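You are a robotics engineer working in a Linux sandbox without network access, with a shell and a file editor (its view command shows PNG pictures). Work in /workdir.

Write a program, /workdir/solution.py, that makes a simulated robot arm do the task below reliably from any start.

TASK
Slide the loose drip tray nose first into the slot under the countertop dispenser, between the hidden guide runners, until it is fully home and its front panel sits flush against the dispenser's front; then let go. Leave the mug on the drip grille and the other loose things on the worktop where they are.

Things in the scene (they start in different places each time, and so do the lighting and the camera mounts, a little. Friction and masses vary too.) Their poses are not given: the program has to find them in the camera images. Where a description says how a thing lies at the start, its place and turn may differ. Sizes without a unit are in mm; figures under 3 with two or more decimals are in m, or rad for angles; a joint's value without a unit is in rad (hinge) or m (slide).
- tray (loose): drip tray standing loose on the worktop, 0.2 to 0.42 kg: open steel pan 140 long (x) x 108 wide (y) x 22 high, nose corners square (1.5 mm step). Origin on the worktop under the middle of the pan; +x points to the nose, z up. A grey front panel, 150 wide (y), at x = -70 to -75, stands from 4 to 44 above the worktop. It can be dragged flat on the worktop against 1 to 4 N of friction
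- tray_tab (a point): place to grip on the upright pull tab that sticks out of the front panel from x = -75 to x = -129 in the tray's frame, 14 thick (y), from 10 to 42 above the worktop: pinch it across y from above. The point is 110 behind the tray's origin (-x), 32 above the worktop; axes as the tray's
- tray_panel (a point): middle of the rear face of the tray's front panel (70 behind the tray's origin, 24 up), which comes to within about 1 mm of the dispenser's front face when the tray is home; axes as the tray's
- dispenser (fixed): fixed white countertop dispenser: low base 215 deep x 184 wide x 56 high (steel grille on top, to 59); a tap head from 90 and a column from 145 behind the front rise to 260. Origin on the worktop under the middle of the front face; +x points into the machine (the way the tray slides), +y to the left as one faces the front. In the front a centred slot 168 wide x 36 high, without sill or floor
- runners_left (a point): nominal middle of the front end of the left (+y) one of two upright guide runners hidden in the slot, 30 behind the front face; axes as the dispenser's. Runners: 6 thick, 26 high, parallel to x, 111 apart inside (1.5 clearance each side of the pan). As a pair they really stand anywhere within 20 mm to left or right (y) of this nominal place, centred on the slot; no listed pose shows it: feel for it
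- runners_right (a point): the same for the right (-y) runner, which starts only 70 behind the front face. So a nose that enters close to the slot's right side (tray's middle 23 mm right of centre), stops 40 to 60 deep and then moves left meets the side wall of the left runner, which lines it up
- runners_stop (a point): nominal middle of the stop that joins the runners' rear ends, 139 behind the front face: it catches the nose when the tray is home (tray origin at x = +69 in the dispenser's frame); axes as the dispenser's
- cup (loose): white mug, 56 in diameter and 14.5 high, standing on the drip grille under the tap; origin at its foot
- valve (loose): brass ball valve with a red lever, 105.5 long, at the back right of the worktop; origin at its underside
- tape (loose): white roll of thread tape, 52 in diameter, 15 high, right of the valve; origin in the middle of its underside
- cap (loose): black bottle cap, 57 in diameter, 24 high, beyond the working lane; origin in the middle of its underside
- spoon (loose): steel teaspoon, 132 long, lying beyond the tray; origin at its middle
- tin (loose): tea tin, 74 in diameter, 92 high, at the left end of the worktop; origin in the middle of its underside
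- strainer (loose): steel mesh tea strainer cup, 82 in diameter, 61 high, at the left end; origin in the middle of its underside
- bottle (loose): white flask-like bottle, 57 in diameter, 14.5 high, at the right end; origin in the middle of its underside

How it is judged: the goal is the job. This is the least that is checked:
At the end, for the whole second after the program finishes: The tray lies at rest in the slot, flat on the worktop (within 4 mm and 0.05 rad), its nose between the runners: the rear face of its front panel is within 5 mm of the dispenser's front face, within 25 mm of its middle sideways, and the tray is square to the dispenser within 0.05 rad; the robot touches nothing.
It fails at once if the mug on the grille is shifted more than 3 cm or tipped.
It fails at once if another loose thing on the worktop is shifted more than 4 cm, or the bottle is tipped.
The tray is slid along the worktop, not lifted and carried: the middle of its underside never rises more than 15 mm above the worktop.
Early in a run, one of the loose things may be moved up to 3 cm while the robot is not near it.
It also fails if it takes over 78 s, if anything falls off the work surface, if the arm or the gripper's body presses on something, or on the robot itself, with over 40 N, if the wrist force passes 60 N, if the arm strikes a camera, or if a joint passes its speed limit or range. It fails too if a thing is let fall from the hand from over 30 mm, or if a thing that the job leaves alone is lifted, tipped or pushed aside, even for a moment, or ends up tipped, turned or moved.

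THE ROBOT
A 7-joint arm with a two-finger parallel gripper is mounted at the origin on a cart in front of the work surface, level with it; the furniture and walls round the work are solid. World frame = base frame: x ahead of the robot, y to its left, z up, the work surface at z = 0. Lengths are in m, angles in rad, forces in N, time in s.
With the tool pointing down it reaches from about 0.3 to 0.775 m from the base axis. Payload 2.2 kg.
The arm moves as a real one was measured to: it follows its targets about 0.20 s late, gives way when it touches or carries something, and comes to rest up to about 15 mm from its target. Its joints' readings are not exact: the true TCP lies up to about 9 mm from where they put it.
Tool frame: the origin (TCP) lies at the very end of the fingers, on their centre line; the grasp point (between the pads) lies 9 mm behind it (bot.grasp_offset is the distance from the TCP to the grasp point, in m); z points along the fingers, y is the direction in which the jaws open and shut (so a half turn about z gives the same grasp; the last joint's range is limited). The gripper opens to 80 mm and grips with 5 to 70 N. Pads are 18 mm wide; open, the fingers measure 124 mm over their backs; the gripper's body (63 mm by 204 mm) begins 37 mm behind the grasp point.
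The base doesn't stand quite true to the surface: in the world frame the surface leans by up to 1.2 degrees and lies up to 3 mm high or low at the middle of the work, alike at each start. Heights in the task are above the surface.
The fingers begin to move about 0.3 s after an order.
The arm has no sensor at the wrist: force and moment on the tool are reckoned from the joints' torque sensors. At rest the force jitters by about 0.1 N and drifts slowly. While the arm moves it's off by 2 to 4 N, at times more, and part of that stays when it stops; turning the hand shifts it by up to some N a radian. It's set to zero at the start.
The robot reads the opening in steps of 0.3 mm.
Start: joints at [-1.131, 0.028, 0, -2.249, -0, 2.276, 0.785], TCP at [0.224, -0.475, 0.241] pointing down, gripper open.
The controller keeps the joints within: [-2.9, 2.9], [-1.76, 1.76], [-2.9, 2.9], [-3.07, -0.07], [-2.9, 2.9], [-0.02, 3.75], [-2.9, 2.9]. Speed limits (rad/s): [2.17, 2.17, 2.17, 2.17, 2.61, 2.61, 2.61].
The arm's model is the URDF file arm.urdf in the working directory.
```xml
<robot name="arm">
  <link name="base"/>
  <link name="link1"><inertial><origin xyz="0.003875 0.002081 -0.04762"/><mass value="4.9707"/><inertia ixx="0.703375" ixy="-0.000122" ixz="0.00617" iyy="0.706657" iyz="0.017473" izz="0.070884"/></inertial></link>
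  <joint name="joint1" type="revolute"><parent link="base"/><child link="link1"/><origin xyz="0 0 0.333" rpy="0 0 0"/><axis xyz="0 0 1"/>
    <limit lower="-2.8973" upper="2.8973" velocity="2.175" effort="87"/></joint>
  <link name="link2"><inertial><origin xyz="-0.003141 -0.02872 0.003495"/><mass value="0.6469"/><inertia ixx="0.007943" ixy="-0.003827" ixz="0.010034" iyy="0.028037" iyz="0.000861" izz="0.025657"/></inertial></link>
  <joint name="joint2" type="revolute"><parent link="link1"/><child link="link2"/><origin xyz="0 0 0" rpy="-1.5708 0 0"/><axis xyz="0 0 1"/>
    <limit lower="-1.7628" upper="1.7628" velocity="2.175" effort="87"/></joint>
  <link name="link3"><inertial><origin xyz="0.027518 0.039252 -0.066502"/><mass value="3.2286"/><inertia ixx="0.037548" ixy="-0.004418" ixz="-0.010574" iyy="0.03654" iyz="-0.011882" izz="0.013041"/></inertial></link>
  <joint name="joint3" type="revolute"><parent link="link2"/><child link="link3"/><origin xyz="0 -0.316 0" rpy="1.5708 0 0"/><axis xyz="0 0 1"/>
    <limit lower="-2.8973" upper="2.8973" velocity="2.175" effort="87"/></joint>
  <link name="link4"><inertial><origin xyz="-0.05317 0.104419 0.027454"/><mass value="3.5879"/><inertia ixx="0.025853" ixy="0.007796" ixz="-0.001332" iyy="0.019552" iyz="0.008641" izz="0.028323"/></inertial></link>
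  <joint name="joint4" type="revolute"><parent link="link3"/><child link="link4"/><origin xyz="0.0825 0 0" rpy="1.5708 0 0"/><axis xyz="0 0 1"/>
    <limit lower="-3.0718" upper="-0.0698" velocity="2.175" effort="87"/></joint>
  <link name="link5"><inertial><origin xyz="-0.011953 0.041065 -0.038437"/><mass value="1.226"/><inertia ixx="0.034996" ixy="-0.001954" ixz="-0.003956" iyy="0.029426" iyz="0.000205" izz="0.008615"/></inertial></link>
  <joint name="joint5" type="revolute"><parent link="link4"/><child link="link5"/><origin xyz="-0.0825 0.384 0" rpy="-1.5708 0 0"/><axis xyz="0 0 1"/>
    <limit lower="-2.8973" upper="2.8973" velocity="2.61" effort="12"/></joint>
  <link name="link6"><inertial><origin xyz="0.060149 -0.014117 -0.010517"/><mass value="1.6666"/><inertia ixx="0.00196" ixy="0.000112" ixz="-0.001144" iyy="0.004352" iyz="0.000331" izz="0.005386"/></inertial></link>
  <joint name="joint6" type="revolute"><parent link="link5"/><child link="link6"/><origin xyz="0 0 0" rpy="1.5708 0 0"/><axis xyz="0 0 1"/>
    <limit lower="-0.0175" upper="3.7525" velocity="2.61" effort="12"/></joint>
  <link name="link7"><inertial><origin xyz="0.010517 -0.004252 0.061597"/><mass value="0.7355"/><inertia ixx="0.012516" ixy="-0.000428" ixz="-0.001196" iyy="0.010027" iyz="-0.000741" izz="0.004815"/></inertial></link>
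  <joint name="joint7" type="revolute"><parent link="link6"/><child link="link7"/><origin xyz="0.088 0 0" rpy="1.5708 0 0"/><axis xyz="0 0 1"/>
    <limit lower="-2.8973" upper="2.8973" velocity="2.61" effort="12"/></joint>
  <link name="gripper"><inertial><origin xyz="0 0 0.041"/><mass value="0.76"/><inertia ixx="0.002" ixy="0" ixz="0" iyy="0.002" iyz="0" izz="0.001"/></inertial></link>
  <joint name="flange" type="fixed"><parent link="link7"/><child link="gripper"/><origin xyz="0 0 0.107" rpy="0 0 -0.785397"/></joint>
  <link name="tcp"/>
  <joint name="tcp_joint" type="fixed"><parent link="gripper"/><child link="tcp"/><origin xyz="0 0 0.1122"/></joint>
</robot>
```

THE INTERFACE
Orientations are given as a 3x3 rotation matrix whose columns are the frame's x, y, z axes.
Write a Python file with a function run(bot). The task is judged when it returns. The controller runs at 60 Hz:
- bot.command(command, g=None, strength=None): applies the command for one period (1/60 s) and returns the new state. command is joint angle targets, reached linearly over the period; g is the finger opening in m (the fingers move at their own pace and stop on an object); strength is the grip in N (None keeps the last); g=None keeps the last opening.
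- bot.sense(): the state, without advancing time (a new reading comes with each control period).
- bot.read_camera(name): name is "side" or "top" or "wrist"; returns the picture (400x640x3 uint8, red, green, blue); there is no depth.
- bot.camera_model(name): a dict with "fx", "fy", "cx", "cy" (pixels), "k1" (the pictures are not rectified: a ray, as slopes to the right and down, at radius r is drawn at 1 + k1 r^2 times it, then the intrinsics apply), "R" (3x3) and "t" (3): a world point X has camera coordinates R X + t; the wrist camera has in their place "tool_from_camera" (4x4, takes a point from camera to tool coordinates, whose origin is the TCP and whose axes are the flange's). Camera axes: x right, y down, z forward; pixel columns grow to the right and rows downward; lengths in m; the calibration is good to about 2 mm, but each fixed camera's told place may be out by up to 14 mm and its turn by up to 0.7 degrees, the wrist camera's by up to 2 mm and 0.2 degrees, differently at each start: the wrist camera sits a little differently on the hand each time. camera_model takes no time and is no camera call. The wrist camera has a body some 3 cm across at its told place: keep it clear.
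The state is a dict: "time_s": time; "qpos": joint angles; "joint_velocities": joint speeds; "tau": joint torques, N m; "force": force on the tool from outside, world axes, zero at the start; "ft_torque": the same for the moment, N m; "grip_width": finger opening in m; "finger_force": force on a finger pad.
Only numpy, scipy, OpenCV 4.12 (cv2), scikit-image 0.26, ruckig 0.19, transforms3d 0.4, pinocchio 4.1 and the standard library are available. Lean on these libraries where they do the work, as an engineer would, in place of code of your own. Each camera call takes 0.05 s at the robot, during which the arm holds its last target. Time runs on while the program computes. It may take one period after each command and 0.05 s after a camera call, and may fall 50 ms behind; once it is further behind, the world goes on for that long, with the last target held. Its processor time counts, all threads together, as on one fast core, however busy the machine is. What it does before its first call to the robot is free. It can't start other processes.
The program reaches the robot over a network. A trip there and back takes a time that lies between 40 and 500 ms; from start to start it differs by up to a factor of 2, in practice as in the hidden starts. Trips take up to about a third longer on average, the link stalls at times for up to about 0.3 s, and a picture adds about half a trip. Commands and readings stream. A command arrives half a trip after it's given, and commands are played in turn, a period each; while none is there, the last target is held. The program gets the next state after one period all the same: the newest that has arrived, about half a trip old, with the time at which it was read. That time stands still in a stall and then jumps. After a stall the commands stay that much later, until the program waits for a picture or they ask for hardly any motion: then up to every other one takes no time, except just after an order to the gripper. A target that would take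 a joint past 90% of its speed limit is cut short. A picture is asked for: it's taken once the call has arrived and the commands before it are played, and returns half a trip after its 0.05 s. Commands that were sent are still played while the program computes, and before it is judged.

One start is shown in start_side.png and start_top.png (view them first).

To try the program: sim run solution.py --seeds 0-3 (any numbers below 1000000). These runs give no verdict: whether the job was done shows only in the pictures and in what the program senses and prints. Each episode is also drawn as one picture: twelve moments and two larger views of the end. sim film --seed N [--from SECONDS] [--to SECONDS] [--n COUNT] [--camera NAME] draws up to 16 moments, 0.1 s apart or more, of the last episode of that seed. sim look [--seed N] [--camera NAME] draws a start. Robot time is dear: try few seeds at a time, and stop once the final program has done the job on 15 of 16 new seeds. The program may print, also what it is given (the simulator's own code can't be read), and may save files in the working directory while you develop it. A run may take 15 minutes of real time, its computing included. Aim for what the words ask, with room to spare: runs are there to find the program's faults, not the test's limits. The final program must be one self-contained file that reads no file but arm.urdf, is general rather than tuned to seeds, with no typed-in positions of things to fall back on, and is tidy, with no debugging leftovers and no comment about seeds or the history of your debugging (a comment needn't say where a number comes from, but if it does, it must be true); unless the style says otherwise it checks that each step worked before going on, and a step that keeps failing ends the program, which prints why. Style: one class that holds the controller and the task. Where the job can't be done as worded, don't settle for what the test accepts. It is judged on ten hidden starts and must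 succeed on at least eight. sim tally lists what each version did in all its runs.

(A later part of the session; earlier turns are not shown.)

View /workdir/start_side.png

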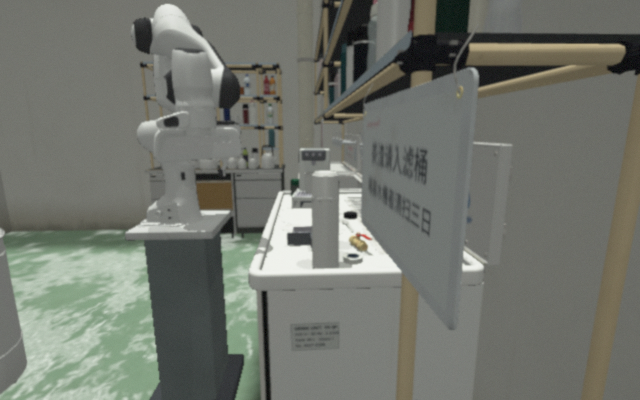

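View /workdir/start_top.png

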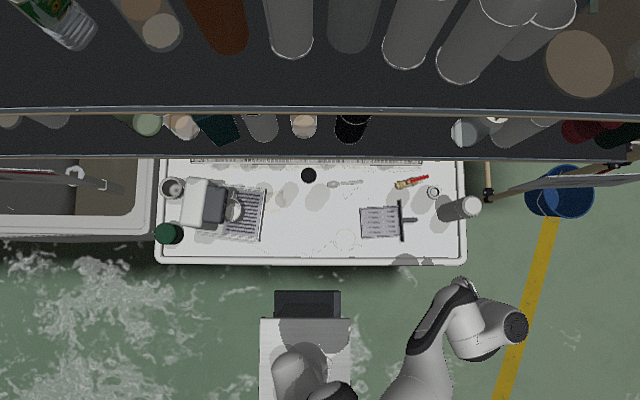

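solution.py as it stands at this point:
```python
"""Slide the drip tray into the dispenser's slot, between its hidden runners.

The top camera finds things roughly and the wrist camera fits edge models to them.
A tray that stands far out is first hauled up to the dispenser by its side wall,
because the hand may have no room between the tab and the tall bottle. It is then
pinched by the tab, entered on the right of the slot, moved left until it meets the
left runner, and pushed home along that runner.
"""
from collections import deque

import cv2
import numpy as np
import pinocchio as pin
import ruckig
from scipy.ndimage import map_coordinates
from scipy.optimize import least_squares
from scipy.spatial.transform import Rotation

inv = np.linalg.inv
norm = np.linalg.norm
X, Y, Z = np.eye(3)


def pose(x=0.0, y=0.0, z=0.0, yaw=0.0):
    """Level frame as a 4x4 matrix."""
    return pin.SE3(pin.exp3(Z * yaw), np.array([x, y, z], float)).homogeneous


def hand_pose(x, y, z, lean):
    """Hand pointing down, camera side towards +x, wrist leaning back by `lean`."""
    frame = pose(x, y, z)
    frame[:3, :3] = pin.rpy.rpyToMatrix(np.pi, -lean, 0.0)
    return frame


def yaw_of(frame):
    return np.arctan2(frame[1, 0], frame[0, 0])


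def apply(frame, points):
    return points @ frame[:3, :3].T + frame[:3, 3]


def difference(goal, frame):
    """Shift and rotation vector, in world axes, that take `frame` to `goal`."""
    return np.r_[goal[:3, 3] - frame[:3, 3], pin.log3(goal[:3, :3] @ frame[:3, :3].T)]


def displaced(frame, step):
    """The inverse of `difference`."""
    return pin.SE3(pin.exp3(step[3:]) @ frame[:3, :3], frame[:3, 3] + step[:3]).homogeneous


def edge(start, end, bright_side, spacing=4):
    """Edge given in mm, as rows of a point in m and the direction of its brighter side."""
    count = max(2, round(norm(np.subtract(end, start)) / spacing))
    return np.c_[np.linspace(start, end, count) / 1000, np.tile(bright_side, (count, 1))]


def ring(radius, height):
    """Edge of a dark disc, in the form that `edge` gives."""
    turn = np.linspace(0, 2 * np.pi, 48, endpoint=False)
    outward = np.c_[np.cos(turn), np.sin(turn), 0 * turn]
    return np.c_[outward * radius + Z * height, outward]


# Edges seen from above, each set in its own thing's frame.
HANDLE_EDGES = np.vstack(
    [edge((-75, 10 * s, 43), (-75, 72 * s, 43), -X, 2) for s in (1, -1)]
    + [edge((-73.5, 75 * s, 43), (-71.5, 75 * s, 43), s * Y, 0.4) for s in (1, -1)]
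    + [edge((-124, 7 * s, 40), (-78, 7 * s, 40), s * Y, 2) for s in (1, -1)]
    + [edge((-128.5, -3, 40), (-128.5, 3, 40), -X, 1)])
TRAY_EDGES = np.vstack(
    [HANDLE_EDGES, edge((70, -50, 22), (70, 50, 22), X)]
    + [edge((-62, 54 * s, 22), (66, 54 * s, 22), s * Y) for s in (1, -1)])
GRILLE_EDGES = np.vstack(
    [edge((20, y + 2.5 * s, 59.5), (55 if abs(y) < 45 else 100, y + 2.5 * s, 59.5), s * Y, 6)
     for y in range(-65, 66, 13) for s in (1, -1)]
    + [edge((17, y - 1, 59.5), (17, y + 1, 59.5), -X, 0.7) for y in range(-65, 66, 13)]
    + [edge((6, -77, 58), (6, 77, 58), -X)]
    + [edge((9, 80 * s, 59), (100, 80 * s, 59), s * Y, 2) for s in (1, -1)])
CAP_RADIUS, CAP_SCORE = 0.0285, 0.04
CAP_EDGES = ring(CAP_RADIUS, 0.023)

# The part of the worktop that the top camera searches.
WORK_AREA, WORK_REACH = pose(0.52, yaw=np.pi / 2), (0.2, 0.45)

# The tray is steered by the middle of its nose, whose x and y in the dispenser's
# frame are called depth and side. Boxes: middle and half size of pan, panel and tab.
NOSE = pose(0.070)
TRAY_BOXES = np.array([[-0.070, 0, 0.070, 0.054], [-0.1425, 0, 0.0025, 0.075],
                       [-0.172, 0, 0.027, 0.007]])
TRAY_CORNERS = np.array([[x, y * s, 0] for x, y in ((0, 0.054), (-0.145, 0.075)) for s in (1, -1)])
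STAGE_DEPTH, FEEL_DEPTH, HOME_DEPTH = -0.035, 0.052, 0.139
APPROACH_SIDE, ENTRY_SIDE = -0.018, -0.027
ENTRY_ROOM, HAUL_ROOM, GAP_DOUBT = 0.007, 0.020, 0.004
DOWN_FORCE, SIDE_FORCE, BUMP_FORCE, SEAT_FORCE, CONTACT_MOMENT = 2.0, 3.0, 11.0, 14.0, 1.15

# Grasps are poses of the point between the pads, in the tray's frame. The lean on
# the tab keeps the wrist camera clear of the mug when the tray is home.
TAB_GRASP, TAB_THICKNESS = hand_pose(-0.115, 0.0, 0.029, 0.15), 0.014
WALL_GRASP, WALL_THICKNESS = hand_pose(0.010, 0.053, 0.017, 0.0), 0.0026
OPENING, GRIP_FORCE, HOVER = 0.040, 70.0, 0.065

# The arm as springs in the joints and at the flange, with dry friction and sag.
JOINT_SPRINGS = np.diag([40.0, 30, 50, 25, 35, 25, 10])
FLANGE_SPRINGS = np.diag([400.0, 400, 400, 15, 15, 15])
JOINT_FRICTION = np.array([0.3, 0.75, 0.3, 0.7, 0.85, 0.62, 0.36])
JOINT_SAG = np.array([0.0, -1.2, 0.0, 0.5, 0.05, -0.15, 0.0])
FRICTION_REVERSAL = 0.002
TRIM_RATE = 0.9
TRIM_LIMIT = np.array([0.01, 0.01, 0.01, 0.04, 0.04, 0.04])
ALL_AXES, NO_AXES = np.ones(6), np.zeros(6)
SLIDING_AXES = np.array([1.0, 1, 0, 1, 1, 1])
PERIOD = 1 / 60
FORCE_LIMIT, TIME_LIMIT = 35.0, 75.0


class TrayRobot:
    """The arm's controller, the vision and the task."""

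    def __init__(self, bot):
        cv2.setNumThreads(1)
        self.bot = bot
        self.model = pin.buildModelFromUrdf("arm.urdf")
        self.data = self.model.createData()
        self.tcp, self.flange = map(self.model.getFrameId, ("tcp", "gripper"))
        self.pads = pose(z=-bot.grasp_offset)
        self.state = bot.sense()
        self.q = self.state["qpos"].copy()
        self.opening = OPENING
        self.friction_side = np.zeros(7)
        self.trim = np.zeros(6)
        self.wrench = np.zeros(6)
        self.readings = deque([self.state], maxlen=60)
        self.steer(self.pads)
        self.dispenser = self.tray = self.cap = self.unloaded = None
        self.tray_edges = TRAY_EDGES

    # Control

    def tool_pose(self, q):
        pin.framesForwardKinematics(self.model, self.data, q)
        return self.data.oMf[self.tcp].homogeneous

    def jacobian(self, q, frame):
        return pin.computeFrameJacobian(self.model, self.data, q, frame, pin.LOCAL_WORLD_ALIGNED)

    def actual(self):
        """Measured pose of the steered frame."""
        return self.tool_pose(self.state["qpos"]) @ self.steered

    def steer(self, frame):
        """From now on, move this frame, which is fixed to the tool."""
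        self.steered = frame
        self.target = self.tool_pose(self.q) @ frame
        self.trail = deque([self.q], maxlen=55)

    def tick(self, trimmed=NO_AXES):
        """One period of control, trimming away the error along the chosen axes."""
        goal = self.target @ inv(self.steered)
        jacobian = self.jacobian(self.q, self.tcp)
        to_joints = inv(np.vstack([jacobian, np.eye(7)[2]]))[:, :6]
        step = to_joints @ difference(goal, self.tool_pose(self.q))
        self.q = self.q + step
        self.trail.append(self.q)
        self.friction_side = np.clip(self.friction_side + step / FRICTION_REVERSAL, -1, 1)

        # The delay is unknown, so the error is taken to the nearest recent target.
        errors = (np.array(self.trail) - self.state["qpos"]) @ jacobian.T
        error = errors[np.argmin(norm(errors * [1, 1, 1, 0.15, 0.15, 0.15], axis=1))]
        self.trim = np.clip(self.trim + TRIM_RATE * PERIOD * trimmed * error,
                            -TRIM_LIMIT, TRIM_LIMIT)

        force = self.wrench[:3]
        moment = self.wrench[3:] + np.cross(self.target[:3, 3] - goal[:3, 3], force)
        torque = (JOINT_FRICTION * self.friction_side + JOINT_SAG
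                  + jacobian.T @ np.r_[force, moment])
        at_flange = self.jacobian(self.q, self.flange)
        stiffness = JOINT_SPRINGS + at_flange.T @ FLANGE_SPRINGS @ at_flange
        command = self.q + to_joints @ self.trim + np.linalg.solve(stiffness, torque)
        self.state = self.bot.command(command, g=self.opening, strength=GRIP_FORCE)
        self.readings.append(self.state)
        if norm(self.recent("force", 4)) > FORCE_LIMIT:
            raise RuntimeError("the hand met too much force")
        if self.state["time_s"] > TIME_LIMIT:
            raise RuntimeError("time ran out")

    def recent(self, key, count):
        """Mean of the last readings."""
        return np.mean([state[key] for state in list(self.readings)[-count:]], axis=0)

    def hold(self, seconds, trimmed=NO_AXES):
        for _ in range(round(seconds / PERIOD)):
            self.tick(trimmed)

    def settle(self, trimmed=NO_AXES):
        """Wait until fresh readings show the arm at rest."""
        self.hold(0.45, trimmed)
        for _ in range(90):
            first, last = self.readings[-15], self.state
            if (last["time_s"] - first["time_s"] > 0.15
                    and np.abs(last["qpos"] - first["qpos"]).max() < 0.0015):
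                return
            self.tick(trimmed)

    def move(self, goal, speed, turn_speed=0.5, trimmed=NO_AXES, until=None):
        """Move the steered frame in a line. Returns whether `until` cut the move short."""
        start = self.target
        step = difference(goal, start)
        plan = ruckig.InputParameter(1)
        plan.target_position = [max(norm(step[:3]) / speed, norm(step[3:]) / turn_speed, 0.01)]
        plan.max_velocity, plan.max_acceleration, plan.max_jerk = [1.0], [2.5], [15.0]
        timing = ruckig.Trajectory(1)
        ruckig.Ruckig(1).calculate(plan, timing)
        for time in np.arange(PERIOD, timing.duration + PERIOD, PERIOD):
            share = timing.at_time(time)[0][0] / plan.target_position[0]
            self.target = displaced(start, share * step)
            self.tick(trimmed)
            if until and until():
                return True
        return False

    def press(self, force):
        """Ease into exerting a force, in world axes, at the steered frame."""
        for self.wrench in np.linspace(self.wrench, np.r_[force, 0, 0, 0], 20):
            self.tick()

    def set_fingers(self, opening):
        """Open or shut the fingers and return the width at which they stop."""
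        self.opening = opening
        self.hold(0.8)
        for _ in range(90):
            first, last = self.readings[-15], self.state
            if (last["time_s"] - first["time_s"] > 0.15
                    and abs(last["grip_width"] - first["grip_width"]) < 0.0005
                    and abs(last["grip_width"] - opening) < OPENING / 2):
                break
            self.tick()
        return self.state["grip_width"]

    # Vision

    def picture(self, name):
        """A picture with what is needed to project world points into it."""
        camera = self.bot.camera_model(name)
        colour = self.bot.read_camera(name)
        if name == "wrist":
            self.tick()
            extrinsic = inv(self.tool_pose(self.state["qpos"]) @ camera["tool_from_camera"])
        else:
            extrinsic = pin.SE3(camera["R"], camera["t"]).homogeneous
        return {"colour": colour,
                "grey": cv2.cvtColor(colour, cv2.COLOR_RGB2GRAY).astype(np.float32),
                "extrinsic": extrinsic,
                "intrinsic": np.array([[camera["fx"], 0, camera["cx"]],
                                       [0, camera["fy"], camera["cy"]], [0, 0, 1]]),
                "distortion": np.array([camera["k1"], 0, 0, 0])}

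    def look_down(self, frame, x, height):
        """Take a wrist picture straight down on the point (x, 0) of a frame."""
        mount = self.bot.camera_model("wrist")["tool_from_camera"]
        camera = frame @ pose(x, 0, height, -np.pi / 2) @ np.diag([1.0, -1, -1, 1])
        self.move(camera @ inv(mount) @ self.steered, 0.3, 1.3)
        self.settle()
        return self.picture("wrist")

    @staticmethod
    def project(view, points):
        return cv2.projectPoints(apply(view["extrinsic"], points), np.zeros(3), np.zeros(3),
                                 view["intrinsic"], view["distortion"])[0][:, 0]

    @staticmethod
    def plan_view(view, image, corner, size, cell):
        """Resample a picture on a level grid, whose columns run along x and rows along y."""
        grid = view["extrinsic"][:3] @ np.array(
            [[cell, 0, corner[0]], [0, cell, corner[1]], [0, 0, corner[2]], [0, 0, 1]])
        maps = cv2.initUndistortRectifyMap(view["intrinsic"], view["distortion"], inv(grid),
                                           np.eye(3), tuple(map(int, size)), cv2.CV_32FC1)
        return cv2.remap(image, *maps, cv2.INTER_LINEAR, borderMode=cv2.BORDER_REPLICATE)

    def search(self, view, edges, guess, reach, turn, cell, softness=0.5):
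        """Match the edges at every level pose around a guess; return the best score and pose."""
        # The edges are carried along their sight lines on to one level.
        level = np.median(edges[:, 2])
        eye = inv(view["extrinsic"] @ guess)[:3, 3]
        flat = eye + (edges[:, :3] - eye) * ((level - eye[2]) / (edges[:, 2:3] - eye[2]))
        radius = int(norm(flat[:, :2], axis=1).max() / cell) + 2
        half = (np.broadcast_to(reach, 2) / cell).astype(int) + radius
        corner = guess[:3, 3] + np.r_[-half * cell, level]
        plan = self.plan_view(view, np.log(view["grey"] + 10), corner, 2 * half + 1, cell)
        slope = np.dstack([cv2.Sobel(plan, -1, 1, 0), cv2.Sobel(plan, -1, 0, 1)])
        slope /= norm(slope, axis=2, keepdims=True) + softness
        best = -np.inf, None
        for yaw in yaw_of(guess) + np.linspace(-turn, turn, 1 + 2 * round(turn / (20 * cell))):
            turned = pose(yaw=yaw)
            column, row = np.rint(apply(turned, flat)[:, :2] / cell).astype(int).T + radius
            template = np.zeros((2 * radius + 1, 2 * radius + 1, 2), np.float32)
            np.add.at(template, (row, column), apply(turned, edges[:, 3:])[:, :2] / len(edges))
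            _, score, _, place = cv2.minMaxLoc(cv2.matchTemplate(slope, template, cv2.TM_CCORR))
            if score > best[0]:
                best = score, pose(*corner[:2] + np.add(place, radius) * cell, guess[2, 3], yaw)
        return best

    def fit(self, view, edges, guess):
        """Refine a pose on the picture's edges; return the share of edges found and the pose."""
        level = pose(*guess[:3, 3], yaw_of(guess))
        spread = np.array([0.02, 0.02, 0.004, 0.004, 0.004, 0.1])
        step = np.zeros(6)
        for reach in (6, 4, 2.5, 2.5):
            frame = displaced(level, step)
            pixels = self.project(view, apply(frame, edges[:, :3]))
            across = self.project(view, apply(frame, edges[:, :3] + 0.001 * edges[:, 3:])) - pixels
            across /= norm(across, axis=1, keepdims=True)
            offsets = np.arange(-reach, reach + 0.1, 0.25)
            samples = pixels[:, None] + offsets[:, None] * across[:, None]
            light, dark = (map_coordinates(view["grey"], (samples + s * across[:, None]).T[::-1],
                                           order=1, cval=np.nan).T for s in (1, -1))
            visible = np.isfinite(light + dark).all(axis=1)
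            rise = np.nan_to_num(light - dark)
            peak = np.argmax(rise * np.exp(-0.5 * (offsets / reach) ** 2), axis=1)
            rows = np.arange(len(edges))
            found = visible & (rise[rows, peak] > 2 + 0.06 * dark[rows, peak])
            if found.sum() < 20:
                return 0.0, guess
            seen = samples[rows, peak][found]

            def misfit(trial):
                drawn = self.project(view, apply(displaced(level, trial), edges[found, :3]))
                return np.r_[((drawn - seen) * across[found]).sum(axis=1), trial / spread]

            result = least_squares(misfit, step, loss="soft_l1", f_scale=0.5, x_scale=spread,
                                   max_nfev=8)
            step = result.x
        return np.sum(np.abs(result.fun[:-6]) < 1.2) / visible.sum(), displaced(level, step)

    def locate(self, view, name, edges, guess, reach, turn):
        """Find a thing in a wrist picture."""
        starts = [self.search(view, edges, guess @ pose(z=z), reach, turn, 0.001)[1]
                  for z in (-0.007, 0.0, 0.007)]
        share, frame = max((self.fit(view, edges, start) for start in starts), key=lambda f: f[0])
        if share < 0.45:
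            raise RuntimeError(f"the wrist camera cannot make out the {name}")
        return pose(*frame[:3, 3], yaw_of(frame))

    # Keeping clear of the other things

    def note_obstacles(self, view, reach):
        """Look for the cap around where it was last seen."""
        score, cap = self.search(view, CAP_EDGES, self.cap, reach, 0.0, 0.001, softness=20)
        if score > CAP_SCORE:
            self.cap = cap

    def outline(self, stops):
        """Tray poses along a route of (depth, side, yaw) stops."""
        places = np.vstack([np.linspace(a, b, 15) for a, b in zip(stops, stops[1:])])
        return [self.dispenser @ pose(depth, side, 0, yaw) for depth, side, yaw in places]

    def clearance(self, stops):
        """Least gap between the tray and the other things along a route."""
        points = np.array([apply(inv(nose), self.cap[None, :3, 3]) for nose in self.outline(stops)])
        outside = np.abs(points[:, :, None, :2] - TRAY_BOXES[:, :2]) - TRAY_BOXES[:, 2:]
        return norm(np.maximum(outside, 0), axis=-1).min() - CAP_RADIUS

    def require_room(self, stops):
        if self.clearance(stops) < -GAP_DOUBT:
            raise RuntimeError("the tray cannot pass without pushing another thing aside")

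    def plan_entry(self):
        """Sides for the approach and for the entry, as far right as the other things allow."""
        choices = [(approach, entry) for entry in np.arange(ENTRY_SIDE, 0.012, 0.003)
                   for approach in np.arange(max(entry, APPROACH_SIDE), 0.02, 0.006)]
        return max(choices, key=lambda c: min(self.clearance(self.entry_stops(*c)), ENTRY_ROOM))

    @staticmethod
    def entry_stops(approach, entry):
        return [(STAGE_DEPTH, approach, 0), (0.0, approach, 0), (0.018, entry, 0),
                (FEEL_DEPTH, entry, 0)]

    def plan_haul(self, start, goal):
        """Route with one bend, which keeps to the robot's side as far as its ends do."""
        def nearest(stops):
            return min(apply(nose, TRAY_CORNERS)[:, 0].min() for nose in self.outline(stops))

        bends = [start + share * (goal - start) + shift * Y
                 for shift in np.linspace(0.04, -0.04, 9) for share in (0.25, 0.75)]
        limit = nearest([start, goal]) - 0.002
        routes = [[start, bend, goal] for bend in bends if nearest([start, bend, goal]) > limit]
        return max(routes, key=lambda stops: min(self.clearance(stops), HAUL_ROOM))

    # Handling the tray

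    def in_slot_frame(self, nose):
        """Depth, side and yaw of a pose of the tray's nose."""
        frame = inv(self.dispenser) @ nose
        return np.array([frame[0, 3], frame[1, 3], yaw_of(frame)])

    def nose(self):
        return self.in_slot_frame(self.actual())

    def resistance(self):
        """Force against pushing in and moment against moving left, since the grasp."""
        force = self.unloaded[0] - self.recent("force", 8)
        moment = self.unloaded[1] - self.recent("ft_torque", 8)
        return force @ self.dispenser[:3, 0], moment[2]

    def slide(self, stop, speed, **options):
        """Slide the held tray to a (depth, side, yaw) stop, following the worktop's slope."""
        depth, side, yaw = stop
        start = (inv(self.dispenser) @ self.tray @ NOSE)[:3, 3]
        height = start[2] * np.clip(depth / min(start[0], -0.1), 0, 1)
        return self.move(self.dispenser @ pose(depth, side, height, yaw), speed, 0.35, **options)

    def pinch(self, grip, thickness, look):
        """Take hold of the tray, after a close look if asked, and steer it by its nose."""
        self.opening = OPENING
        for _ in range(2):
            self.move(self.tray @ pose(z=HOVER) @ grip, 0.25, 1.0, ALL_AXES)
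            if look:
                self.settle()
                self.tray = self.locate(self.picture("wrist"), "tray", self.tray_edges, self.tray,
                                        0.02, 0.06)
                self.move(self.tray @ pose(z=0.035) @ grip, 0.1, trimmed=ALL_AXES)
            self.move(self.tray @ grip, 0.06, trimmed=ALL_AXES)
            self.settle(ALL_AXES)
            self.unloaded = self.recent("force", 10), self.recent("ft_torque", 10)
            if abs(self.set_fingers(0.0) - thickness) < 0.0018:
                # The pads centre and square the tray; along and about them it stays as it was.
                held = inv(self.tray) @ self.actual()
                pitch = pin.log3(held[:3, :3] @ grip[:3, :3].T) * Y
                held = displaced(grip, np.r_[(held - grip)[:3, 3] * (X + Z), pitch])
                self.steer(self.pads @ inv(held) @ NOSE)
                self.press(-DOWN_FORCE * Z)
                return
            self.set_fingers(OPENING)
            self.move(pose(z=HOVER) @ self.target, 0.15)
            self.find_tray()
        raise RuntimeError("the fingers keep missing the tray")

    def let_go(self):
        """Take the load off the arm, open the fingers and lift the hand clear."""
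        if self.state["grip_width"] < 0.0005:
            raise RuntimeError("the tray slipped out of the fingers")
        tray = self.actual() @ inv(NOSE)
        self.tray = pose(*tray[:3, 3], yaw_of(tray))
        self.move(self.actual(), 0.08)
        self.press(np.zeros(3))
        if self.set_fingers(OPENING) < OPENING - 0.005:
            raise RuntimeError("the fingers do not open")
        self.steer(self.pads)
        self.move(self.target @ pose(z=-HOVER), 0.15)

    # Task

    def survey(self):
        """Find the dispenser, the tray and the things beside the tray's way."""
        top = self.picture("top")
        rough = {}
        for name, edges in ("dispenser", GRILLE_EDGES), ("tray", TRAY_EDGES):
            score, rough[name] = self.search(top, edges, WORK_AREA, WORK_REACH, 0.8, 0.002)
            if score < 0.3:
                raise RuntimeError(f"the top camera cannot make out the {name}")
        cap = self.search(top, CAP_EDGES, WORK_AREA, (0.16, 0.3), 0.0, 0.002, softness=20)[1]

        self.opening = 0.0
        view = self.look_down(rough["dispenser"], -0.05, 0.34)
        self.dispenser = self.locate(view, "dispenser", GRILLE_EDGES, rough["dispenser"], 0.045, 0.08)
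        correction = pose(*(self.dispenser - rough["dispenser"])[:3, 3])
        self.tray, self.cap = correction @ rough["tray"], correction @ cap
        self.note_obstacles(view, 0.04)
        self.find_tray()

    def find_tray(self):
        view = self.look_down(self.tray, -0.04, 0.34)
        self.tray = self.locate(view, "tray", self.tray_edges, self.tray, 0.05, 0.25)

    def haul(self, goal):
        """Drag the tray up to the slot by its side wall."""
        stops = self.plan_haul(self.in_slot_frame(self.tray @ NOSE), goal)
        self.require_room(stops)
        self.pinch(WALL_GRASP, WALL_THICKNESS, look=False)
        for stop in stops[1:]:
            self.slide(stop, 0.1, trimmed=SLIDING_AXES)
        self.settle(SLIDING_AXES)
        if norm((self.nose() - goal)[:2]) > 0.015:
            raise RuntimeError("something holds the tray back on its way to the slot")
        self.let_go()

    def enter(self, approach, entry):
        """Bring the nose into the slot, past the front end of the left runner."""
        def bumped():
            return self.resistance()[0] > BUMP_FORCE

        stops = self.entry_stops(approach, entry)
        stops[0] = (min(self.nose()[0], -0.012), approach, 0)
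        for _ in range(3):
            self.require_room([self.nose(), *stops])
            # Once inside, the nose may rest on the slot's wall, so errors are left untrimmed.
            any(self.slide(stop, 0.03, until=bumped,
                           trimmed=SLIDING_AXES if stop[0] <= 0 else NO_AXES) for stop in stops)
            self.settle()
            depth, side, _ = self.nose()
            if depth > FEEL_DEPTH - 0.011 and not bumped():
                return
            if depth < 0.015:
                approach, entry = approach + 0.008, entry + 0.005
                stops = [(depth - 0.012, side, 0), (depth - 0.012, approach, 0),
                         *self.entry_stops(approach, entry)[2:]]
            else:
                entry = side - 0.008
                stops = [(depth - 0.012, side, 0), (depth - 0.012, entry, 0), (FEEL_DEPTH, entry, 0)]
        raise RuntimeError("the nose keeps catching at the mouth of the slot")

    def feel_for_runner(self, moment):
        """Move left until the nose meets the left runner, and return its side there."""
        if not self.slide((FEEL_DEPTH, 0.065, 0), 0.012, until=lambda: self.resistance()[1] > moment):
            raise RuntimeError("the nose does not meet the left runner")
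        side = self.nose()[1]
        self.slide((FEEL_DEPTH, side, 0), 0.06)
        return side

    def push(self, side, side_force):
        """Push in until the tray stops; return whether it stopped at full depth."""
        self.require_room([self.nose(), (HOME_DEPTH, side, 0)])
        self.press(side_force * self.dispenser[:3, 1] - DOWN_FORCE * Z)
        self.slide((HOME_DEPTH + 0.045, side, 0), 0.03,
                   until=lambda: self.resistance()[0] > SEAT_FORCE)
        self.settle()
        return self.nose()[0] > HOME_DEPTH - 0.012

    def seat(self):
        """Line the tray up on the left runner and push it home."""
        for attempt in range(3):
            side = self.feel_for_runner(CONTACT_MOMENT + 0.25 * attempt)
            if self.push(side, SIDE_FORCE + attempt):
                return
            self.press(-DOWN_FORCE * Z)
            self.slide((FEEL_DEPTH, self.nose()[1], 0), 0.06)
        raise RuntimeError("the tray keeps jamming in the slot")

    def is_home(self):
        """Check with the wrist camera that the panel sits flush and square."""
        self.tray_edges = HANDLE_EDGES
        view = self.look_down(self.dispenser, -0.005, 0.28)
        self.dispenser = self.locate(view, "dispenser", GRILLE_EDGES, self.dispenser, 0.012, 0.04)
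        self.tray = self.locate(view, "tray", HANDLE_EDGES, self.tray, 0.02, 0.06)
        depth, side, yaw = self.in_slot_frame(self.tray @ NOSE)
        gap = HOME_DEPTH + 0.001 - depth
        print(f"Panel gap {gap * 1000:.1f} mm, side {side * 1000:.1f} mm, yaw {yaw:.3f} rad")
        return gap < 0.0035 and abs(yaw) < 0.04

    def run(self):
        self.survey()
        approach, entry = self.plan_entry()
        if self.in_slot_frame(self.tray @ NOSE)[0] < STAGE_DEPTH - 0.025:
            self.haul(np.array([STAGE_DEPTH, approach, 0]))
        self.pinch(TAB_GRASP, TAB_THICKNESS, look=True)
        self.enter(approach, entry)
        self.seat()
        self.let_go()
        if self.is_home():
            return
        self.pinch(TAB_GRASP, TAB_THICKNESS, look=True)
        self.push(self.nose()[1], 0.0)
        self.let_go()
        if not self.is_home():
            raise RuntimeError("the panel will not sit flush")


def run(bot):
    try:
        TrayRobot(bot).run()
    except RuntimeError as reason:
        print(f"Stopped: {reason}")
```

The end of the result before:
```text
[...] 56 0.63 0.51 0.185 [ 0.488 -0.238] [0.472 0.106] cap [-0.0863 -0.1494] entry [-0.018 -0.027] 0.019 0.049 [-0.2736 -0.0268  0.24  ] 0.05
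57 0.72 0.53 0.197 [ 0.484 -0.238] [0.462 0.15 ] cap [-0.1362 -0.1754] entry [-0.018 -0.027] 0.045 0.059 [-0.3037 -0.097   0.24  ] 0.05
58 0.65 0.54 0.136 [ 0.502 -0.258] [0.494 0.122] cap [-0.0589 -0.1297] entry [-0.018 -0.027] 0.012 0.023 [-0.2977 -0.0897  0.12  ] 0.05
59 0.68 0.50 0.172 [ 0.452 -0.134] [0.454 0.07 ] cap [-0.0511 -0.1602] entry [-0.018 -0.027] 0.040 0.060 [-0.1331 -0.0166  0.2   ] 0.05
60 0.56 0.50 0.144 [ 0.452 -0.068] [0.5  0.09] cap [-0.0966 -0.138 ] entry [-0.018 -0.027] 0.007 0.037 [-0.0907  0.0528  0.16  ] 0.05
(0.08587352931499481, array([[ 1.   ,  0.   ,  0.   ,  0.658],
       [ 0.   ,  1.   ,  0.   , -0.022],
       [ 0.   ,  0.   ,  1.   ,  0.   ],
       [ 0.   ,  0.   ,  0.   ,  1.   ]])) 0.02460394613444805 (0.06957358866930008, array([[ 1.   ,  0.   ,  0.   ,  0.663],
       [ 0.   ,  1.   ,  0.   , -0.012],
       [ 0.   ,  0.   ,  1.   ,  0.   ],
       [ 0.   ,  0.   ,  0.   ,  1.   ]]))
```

```bash
cd /workdir && python3 - <<'E'
s=open('solution.py').read()
s=s.replace('''rough["dispenser"], 0.045, 0.08)''','''rough["dispenser"], 0.06, 0.08)''')
s=s.replace('''        self.note_obstacles(view, 0.04)
        self.find_tray()
''','''        self.note_obstacles(self.find_tray(), 0.06)
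        self.note_obstacles(view, 0.06)
''').replace("self.tray, 0.05, 0.25)\n","self.tray, 0.065, 0.25)\n        return view\n")
open('solution.py','w').write(s)
E
cat solution.py suffix.py > dev.py && sim run dev.py --seeds 4,16,17,25; sim tally
```

```text
seed 4: ran (53.83 s, 2.2 s of it while the program computed)
  peaks (forces smoothed over 0.04 s; joint_speed as a share of its limit): {'wrist_N': 19.37, 'joint_speed': 0.42}
  printed:
    4.9 dispenser [1.0, 1.0, 0.88] [0.4974 0.1057 0.0011] -0.244 d [ 0.0294 -0.0123  0.0011  0.0358] cpu 0.29
    8.2 tray [0.97, 0.97, 1.0] [ 0.4938 -0.266   0.0035] -0.105 d [ 0.0024 -0.0197  0.0024  0.0148] cpu 0.66
    entry [-0.018 -0.027] cap [-0.1265 -0.1748] clear 0.044 start [-0.2922 -0.0766  0.139 ]
    13.9 fingers 0.0024 err [-0.0014  0.0008 -0.0033  0.0023  0.0028  0.0016]
    15.4 slide [-0.2279 -0.052   0.1042] False nose [-0.2546 -0.0636  0.1124] load [4.06 0.18]
    18.0 slide [-0.035 -0.018  0.   ] False nose [-0.0633 -0.0224  0.0166] load [4.18 0.21]
    at release [-0.0394 -0.0173  0.0033] [5.6 0.1]
    20.7 fingers 0.0401 err [-0.0002  0.0015 -0.0011 -0.0001  0.0018 -0.0051]
    24.1 tray [0.78, 0.86, 0.86] [ 0.4894 -0.0031  0.0009] -0.235 d [ 0.0014  0.0016 -0.0007  0.0061] cpu 0.19
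    28.1 fingers 0.0137 err [-0.0019  0.0004 -0.0005  0.0005  0.0019 -0.0015]
    28.8 slide [-0.0375 -0.018   0.    ] False nose [-0.0376 -0.0194  0.0122] load [ 0.22 -0.07]
    30.7 slide [ 0.    -0.018  0.   ] False nose [-0.0081 -0.019   0.0004] load [0.65 0.01]
    31.9 slide [ 0.018 -0.027  0.   ] False nose [ 0.0116 -0.0213  0.0025] load [3.7  0.05]
    33.6 slide [ 0.052 -0.027  0.   ] False nose [ 0.044  -0.0247  0.0014] load [2.77 0.03]
    39.5 slide [0.052 0.065 0.   ] True nose [ 0.0484  0.0028 -0.0483] load [0.86 1.15]
    40.5 slide [0.052  0.0028 0.    ] False nose [ 0.0485  0.002  -0.0495] load [3.72 1.22]
    45.5 slide [0.184  0.0028 0.    ] True nose [0.1443 0.0001 0.0038] load [14.22  0.36]
    at release [ 0.1443 -0.0001  0.0041] [21.   0.1]
    48.9 fingers 0.0401 err [ 0.0033 -0.0004 -0.0003 -0.001   0.0002 -0.011 ]
    52.0 dispenser [1.0, 1.0, 1.0] [0.4979 0.1077 0.0014] -0.244 d [0.0004 0.002  0.0003 0.0006] cpu 0.17
    52.0 tray [0.99, 0.99, 0.99] [0.5174 0.1739 0.0006] -0.237 d [ 0.0016 -0.0039  0.0027  0.0026] cpu 0.16
    Panel gap 1.0 mm, side -2.6 mm, yaw 0.006 rad
    tag ae7e end 52.0
seed 16: ran (56.95 s, 2.23 s of it while the program computed)
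  peaks (forces smoothed over 0.04 s; joint_speed as a share of its limit): {'wrist_N': 20.57, 'joint_speed': 0.5}
  printed:
    5.0 dispenser [1.0, 1.0, 0.84] [0.5071 0.1542 0.0014] -0.181 d [ 0.0011  0.0062  0.0014 -0.0206] cpu 0.30
    8.8 tray [0.82, 0.89, 0.87] [ 0.4998 -0.3453  0.0013] 0.291 d [ 0.0007 -0.0255 -0.0001  0.0114] cpu 0.67
    entry [-0.018 -0.027] cap [-0.1581 -0.1753] clear 0.051 start [-0.4304 -0.0507  0.472 ]
    15.8 fingers 0.0027 err [-0.0021  0.001  -0.002   0.003   0.0039  0.001 ]
    17.7 slide [-0.3315 -0.0325  0.354 ] False nose [-0.3553 -0.04    0.3795] load [2.59 0.3 ]
    21.2 slide [-0.035 -0.018  0.   ] False nose [-0.059  -0.0164  0.0305] load [1.66 0.35]
    at release [-0.037  -0.0159  0.0034] [2.4 0.3]
    24.0 fingers 0.0401 err [-0.0001 -0.0002  0.0002 -0.      0.     -0.0025]
    27.4 tray [0.58, 0.66, 0.76] [0.5051 0.0481 0.0036] -0.183 d [ 0.0014  0.002   0.0035 -0.0056] cpu 0.19
    31.4 fingers 0.0137 err [-0.0019  0.0001 -0.0002  0.0002  0.002  -0.0015]
    32.2 slide [-0.0348 -0.018   0.    ] False nose [-0.035  -0.0188  0.0008] load [ 0.37 -0.02]
    33.9 slide [ 0.    -0.018  0.   ] False nose [-0.0084 -0.0192 -0.0009] load [2.2  0.09]
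    35.2 slide [ 0.018 -0.027  0.   ] False nose [ 0.0108 -0.0235  0.0006] load [ 1.3  -0.04]
    36.9 slide [ 0.052 -0.027  0.   ] False nose [ 0.0435 -0.0278 -0.0011] load [-0.83 -0.22]
    42.1 slide [0.052 0.065 0.   ] True nose [ 0.0484 -0.0101 -0.0597] load [-0.3   1.16]
    43.2 slide [ 0.052  -0.0101  0.    ] False nose [ 0.0492 -0.0119 -0.051 ] load [0.43 1.04]
    48.5 slide [ 0.184  -0.0101  0.    ] True nose [ 0.1444 -0.0133  0.0059] load [14.02  0.03]
    at release [ 0.1444 -0.0135  0.0074] [19.4 -0.1]
    51.9 fingers 0.0401 err [ 0.003   0.     -0.001  -0.0007  0.0006 -0.0141]
    55.1 dispenser [1.0, 1.0, 0.73] [0.5069 0.1562 0.0032] -0.179 d [-0.0002  0.002   0.0018  0.0017] cpu 0.17
    55.1 tray [1.0, 0.99, 0.99] [0.5366 0.2209 0.0035] -0.172 d [ 0.0024 -0.0041  0.0032  0.0012] cpu 0.18
    Panel gap 1.1 mm, side -17.2 mm, yaw 0.007 rad
    tag 63b9 end 55.1
seed 17: ran (51.67 s, 2.31 s of it while the program computed)
  peaks (forces smoothed over 0.04 s; joint_speed as a share of its limit): {'wrist_N': 19.47, 'joint_speed': 0.42}
  printed:
    4.9 dispenser [0.99, 0.99, 0.86] [ 0.5202 -0.0291  0.0033] -0.178 d [ 0.0062 -0.0151  0.0033 -0.018 ] cpu 0.34
    7.5 tray [0.8, 0.97, 0.91] [ 0.5018 -0.1819  0.0009] -0.147 d [ 0.0117 -0.0248 -0.0024  0.0127] cpu 0.69
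    entry [-0.018 -0.024] cap [-0.0619 -0.1249] clear 0.008 start [-0.0837 -0.0069  0.0307]
    13.1 fingers 0.0027 err [-0.0028  0.0007 -0.002   0.0029  0.0052  0.0006]
    14.4 slide [-0.0472 -0.0052  0.0077] False nose [-0.0704 -0.0087  0.0112] load [0.73 0.01]
    15.1 slide [-0.035 -0.018  0.   ] False nose [-0.0499 -0.0065  0.005 ] load [-1.64 -0.39]
    at release [-0.0392 -0.014   0.0036] [0.5 0.1]
    18.0 fingers 0.0401 err [ 0.0022  0.0004  0.0004 -0.0007 -0.0023 -0.0047]
    21.4 tray [0.61, 0.78, 0.83] [ 0.5144 -0.133   0.0049] -0.173 d [-0.0005  0.006   0.003   0.0012] cpu 0.19
    25.5 fingers 0.0137 err [-0.0013  0.0006  0.0004  0.0012  0.0023 -0.001 ]
    26.5 slide [-0.0333 -0.018   0.    ] False nose [-0.0335 -0.0138  0.007 ] load [-0.59 -0.24]
    28.2 slide [ 0.    -0.018  0.   ] False nose [-0.0085 -0.0224 -0.0014] load [0.99 0.02]
    29.3 slide [ 0.018 -0.024  0.   ] False nose [ 0.006  -0.0232 -0.0006] load [ 0.97 -0.02]
    31.1 slide [ 0.052 -0.024  0.   ] False nose [ 0.0417 -0.0269 -0.0015] load [2.55 0.11]
    37.0 slide [0.052 0.065 0.   ] True nose [ 0.0476  0.0034 -0.0571] load [-0.76  1.18]
    38.1 slide [0.052  0.0034 0.    ] False nose [ 0.0498  0.     -0.0335] load [-0.33  0.57]
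    43.3 slide [0.184  0.0034 0.    ] True nose [ 0.1453 -0.0018  0.0022] load [14.29  0.03]
    at release [ 0.1455 -0.0021  0.0027] [19.5  0. ]
    46.5 fingers 0.0401 err [ 0.0021  0.0005  0.0005 -0.0006 -0.0002 -0.0139]
    49.9 dispenser [0.98, 0.99, 0.99] [ 0.5206 -0.0272  0.0044] -0.176 d [0.0005 0.0018 0.0011 0.0023] cpu 0.16
    49.9 tray [0.95, 0.98, 0.98] [0.5353 0.0402 0.0032] -0.173 d [-0.0005 -0.0046  0.0014  0.0025] cpu 0.17
    Panel gap 1.0 mm, side -2.4 mm, yaw 0.003 rad
    tag 9914 end 49.9
seed 25: ran (50.81 s, 2.19 s of it while the program computed)
  peaks (forces smoothed over 0.04 s; joint_speed as a share of its limit): {'wrist_N': 19.93, 'joint_speed': 0.43}
  printed:
    4.9 dispenser [1.0, 1.0, 0.87] [0.4855 0.0042 0.0007] -0.173 d [ 0.0015 -0.0018  0.0007 -0.0134] cpu 0.30
    7.5 tray [0.66, 0.95, 0.92] [ 0.5215 -0.143  -0.0006] 0.164 d [ 0.028  -0.0252 -0.0012  0.0041] cpu 0.65
    entry [-0.018 -0.027] cap [ 0.0309 -0.1591] clear 0.050 start [-0.0727 -0.0377  0.3375]
    13.1 fingers 0.0027 err [-0.0024  0.0002 -0.0026  0.002   0.0041  0.0007]
    14.4 slide [-0.0633  0.0072  0.2532] False nose [-0.0702 -0.0175  0.2858] load [0.34 0.03]
    15.8 slide [-0.035 -0.018  0.   ] False nose [-0.0431 -0.0104  0.0696] load [1.32 0.08]
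    at release [-0.0358 -0.0149  0.0158] [-0.3 -0.1]
    18.5 fingers 0.0401 err [ 0.0005 -0.0006 -0.0003 -0.0001 -0.0002 -0.0109]
    21.8 tray [0.73, 0.58, 0.83] [ 0.4817 -0.0974  0.0039] -0.154 d [-0.0013  0.0053  0.0038  0.0033] cpu 0.19
    25.8 fingers 0.0137 err [-0.0014  0.0006  0.0003  0.0007  0.0017 -0.002 ]
    26.9 slide [-0.0308 -0.018   0.    ] False nose [-0.0309 -0.0142  0.0194] load [-1.05 -0.17]
    28.5 slide [ 0.    -0.018  0.   ] False nose [-0.0097 -0.022  -0.0032] load [2.01 0.08]
    29.8 slide [ 0.018 -0.027  0.   ] False nose [ 0.0107 -0.0246 -0.0011] load [2.16 0.11]
    31.5 slide [ 0.052 -0.027  0.   ] False nose [ 0.0432 -0.03   -0.0026] load [1.36 0.07]
    36.2 slide [0.052 0.065 0.   ] True nose [ 0.0481 -0.0084 -0.0515] load [0.   1.15]
    37.4 slide [ 0.052  -0.0084  0.    ] False nose [ 0.0489 -0.0098 -0.0474] load [1.26 1.06]
    42.6 slide [ 0.184  -0.0084  0.    ] True nose [ 0.146  -0.0122  0.0006] load [14.19  0.19]
    at release [ 0.1461 -0.0127 -0.0003] [19.7  0.1]
    45.8 fingers 0.0401 err [ 0.0038  0.0003 -0.0002 -0.0016 -0.0018 -0.013 ]
    49.0 dispenser [1.0, 1.0, 0.75] [0.4867 0.0067 0.002 ] -0.171 d [0.0012 0.0025 0.0013 0.0022] cpu 0.16
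    49.0 tray [0.95, 0.95, 0.95] [0.5087 0.0727 0.002 ] -0.168 d [-0.0024 -0.0043  0.0012  0.0052] cpu 0.16
    Panel gap 1.2 mm, side -10.3 mm, yaw 0.003 rad
    tag 6606 end 49.0
seed 4 drawn, picture: /workdir/pics/film_9_4.png
seed 16 drawn, picture: /workdir/pics/film_9_16.png
seed 17 drawn, picture: /workdir/pics/film_9_17.png
seed 25 drawn, picture: /workdir/pics/film_9_25.png
4 run
version 1, probe.py: 1 runs, on seeds 0; peak wrist force 0 N, highest fall 0 mm, largest shift of a thing to be left alone 0 mm
version 2, collect.py: 3 runs, on seeds 1-3; peak wrist force 1 N, highest fall 0 mm, largest shift of a thing to be left alone 0 mm
version 3, dev.py: 1 runs, on seeds 1; peak wrist force 17 N, highest fall 0 mm, largest shift of a thing to be left alone 0 mm
version 4, dev.py: 4 runs, on seeds 4,16-17,25; peak wrist force 21 N, highest fall 0 mm, largest shift of a thing to be left alone 0 mm
The program as it stands hasn't run.
```

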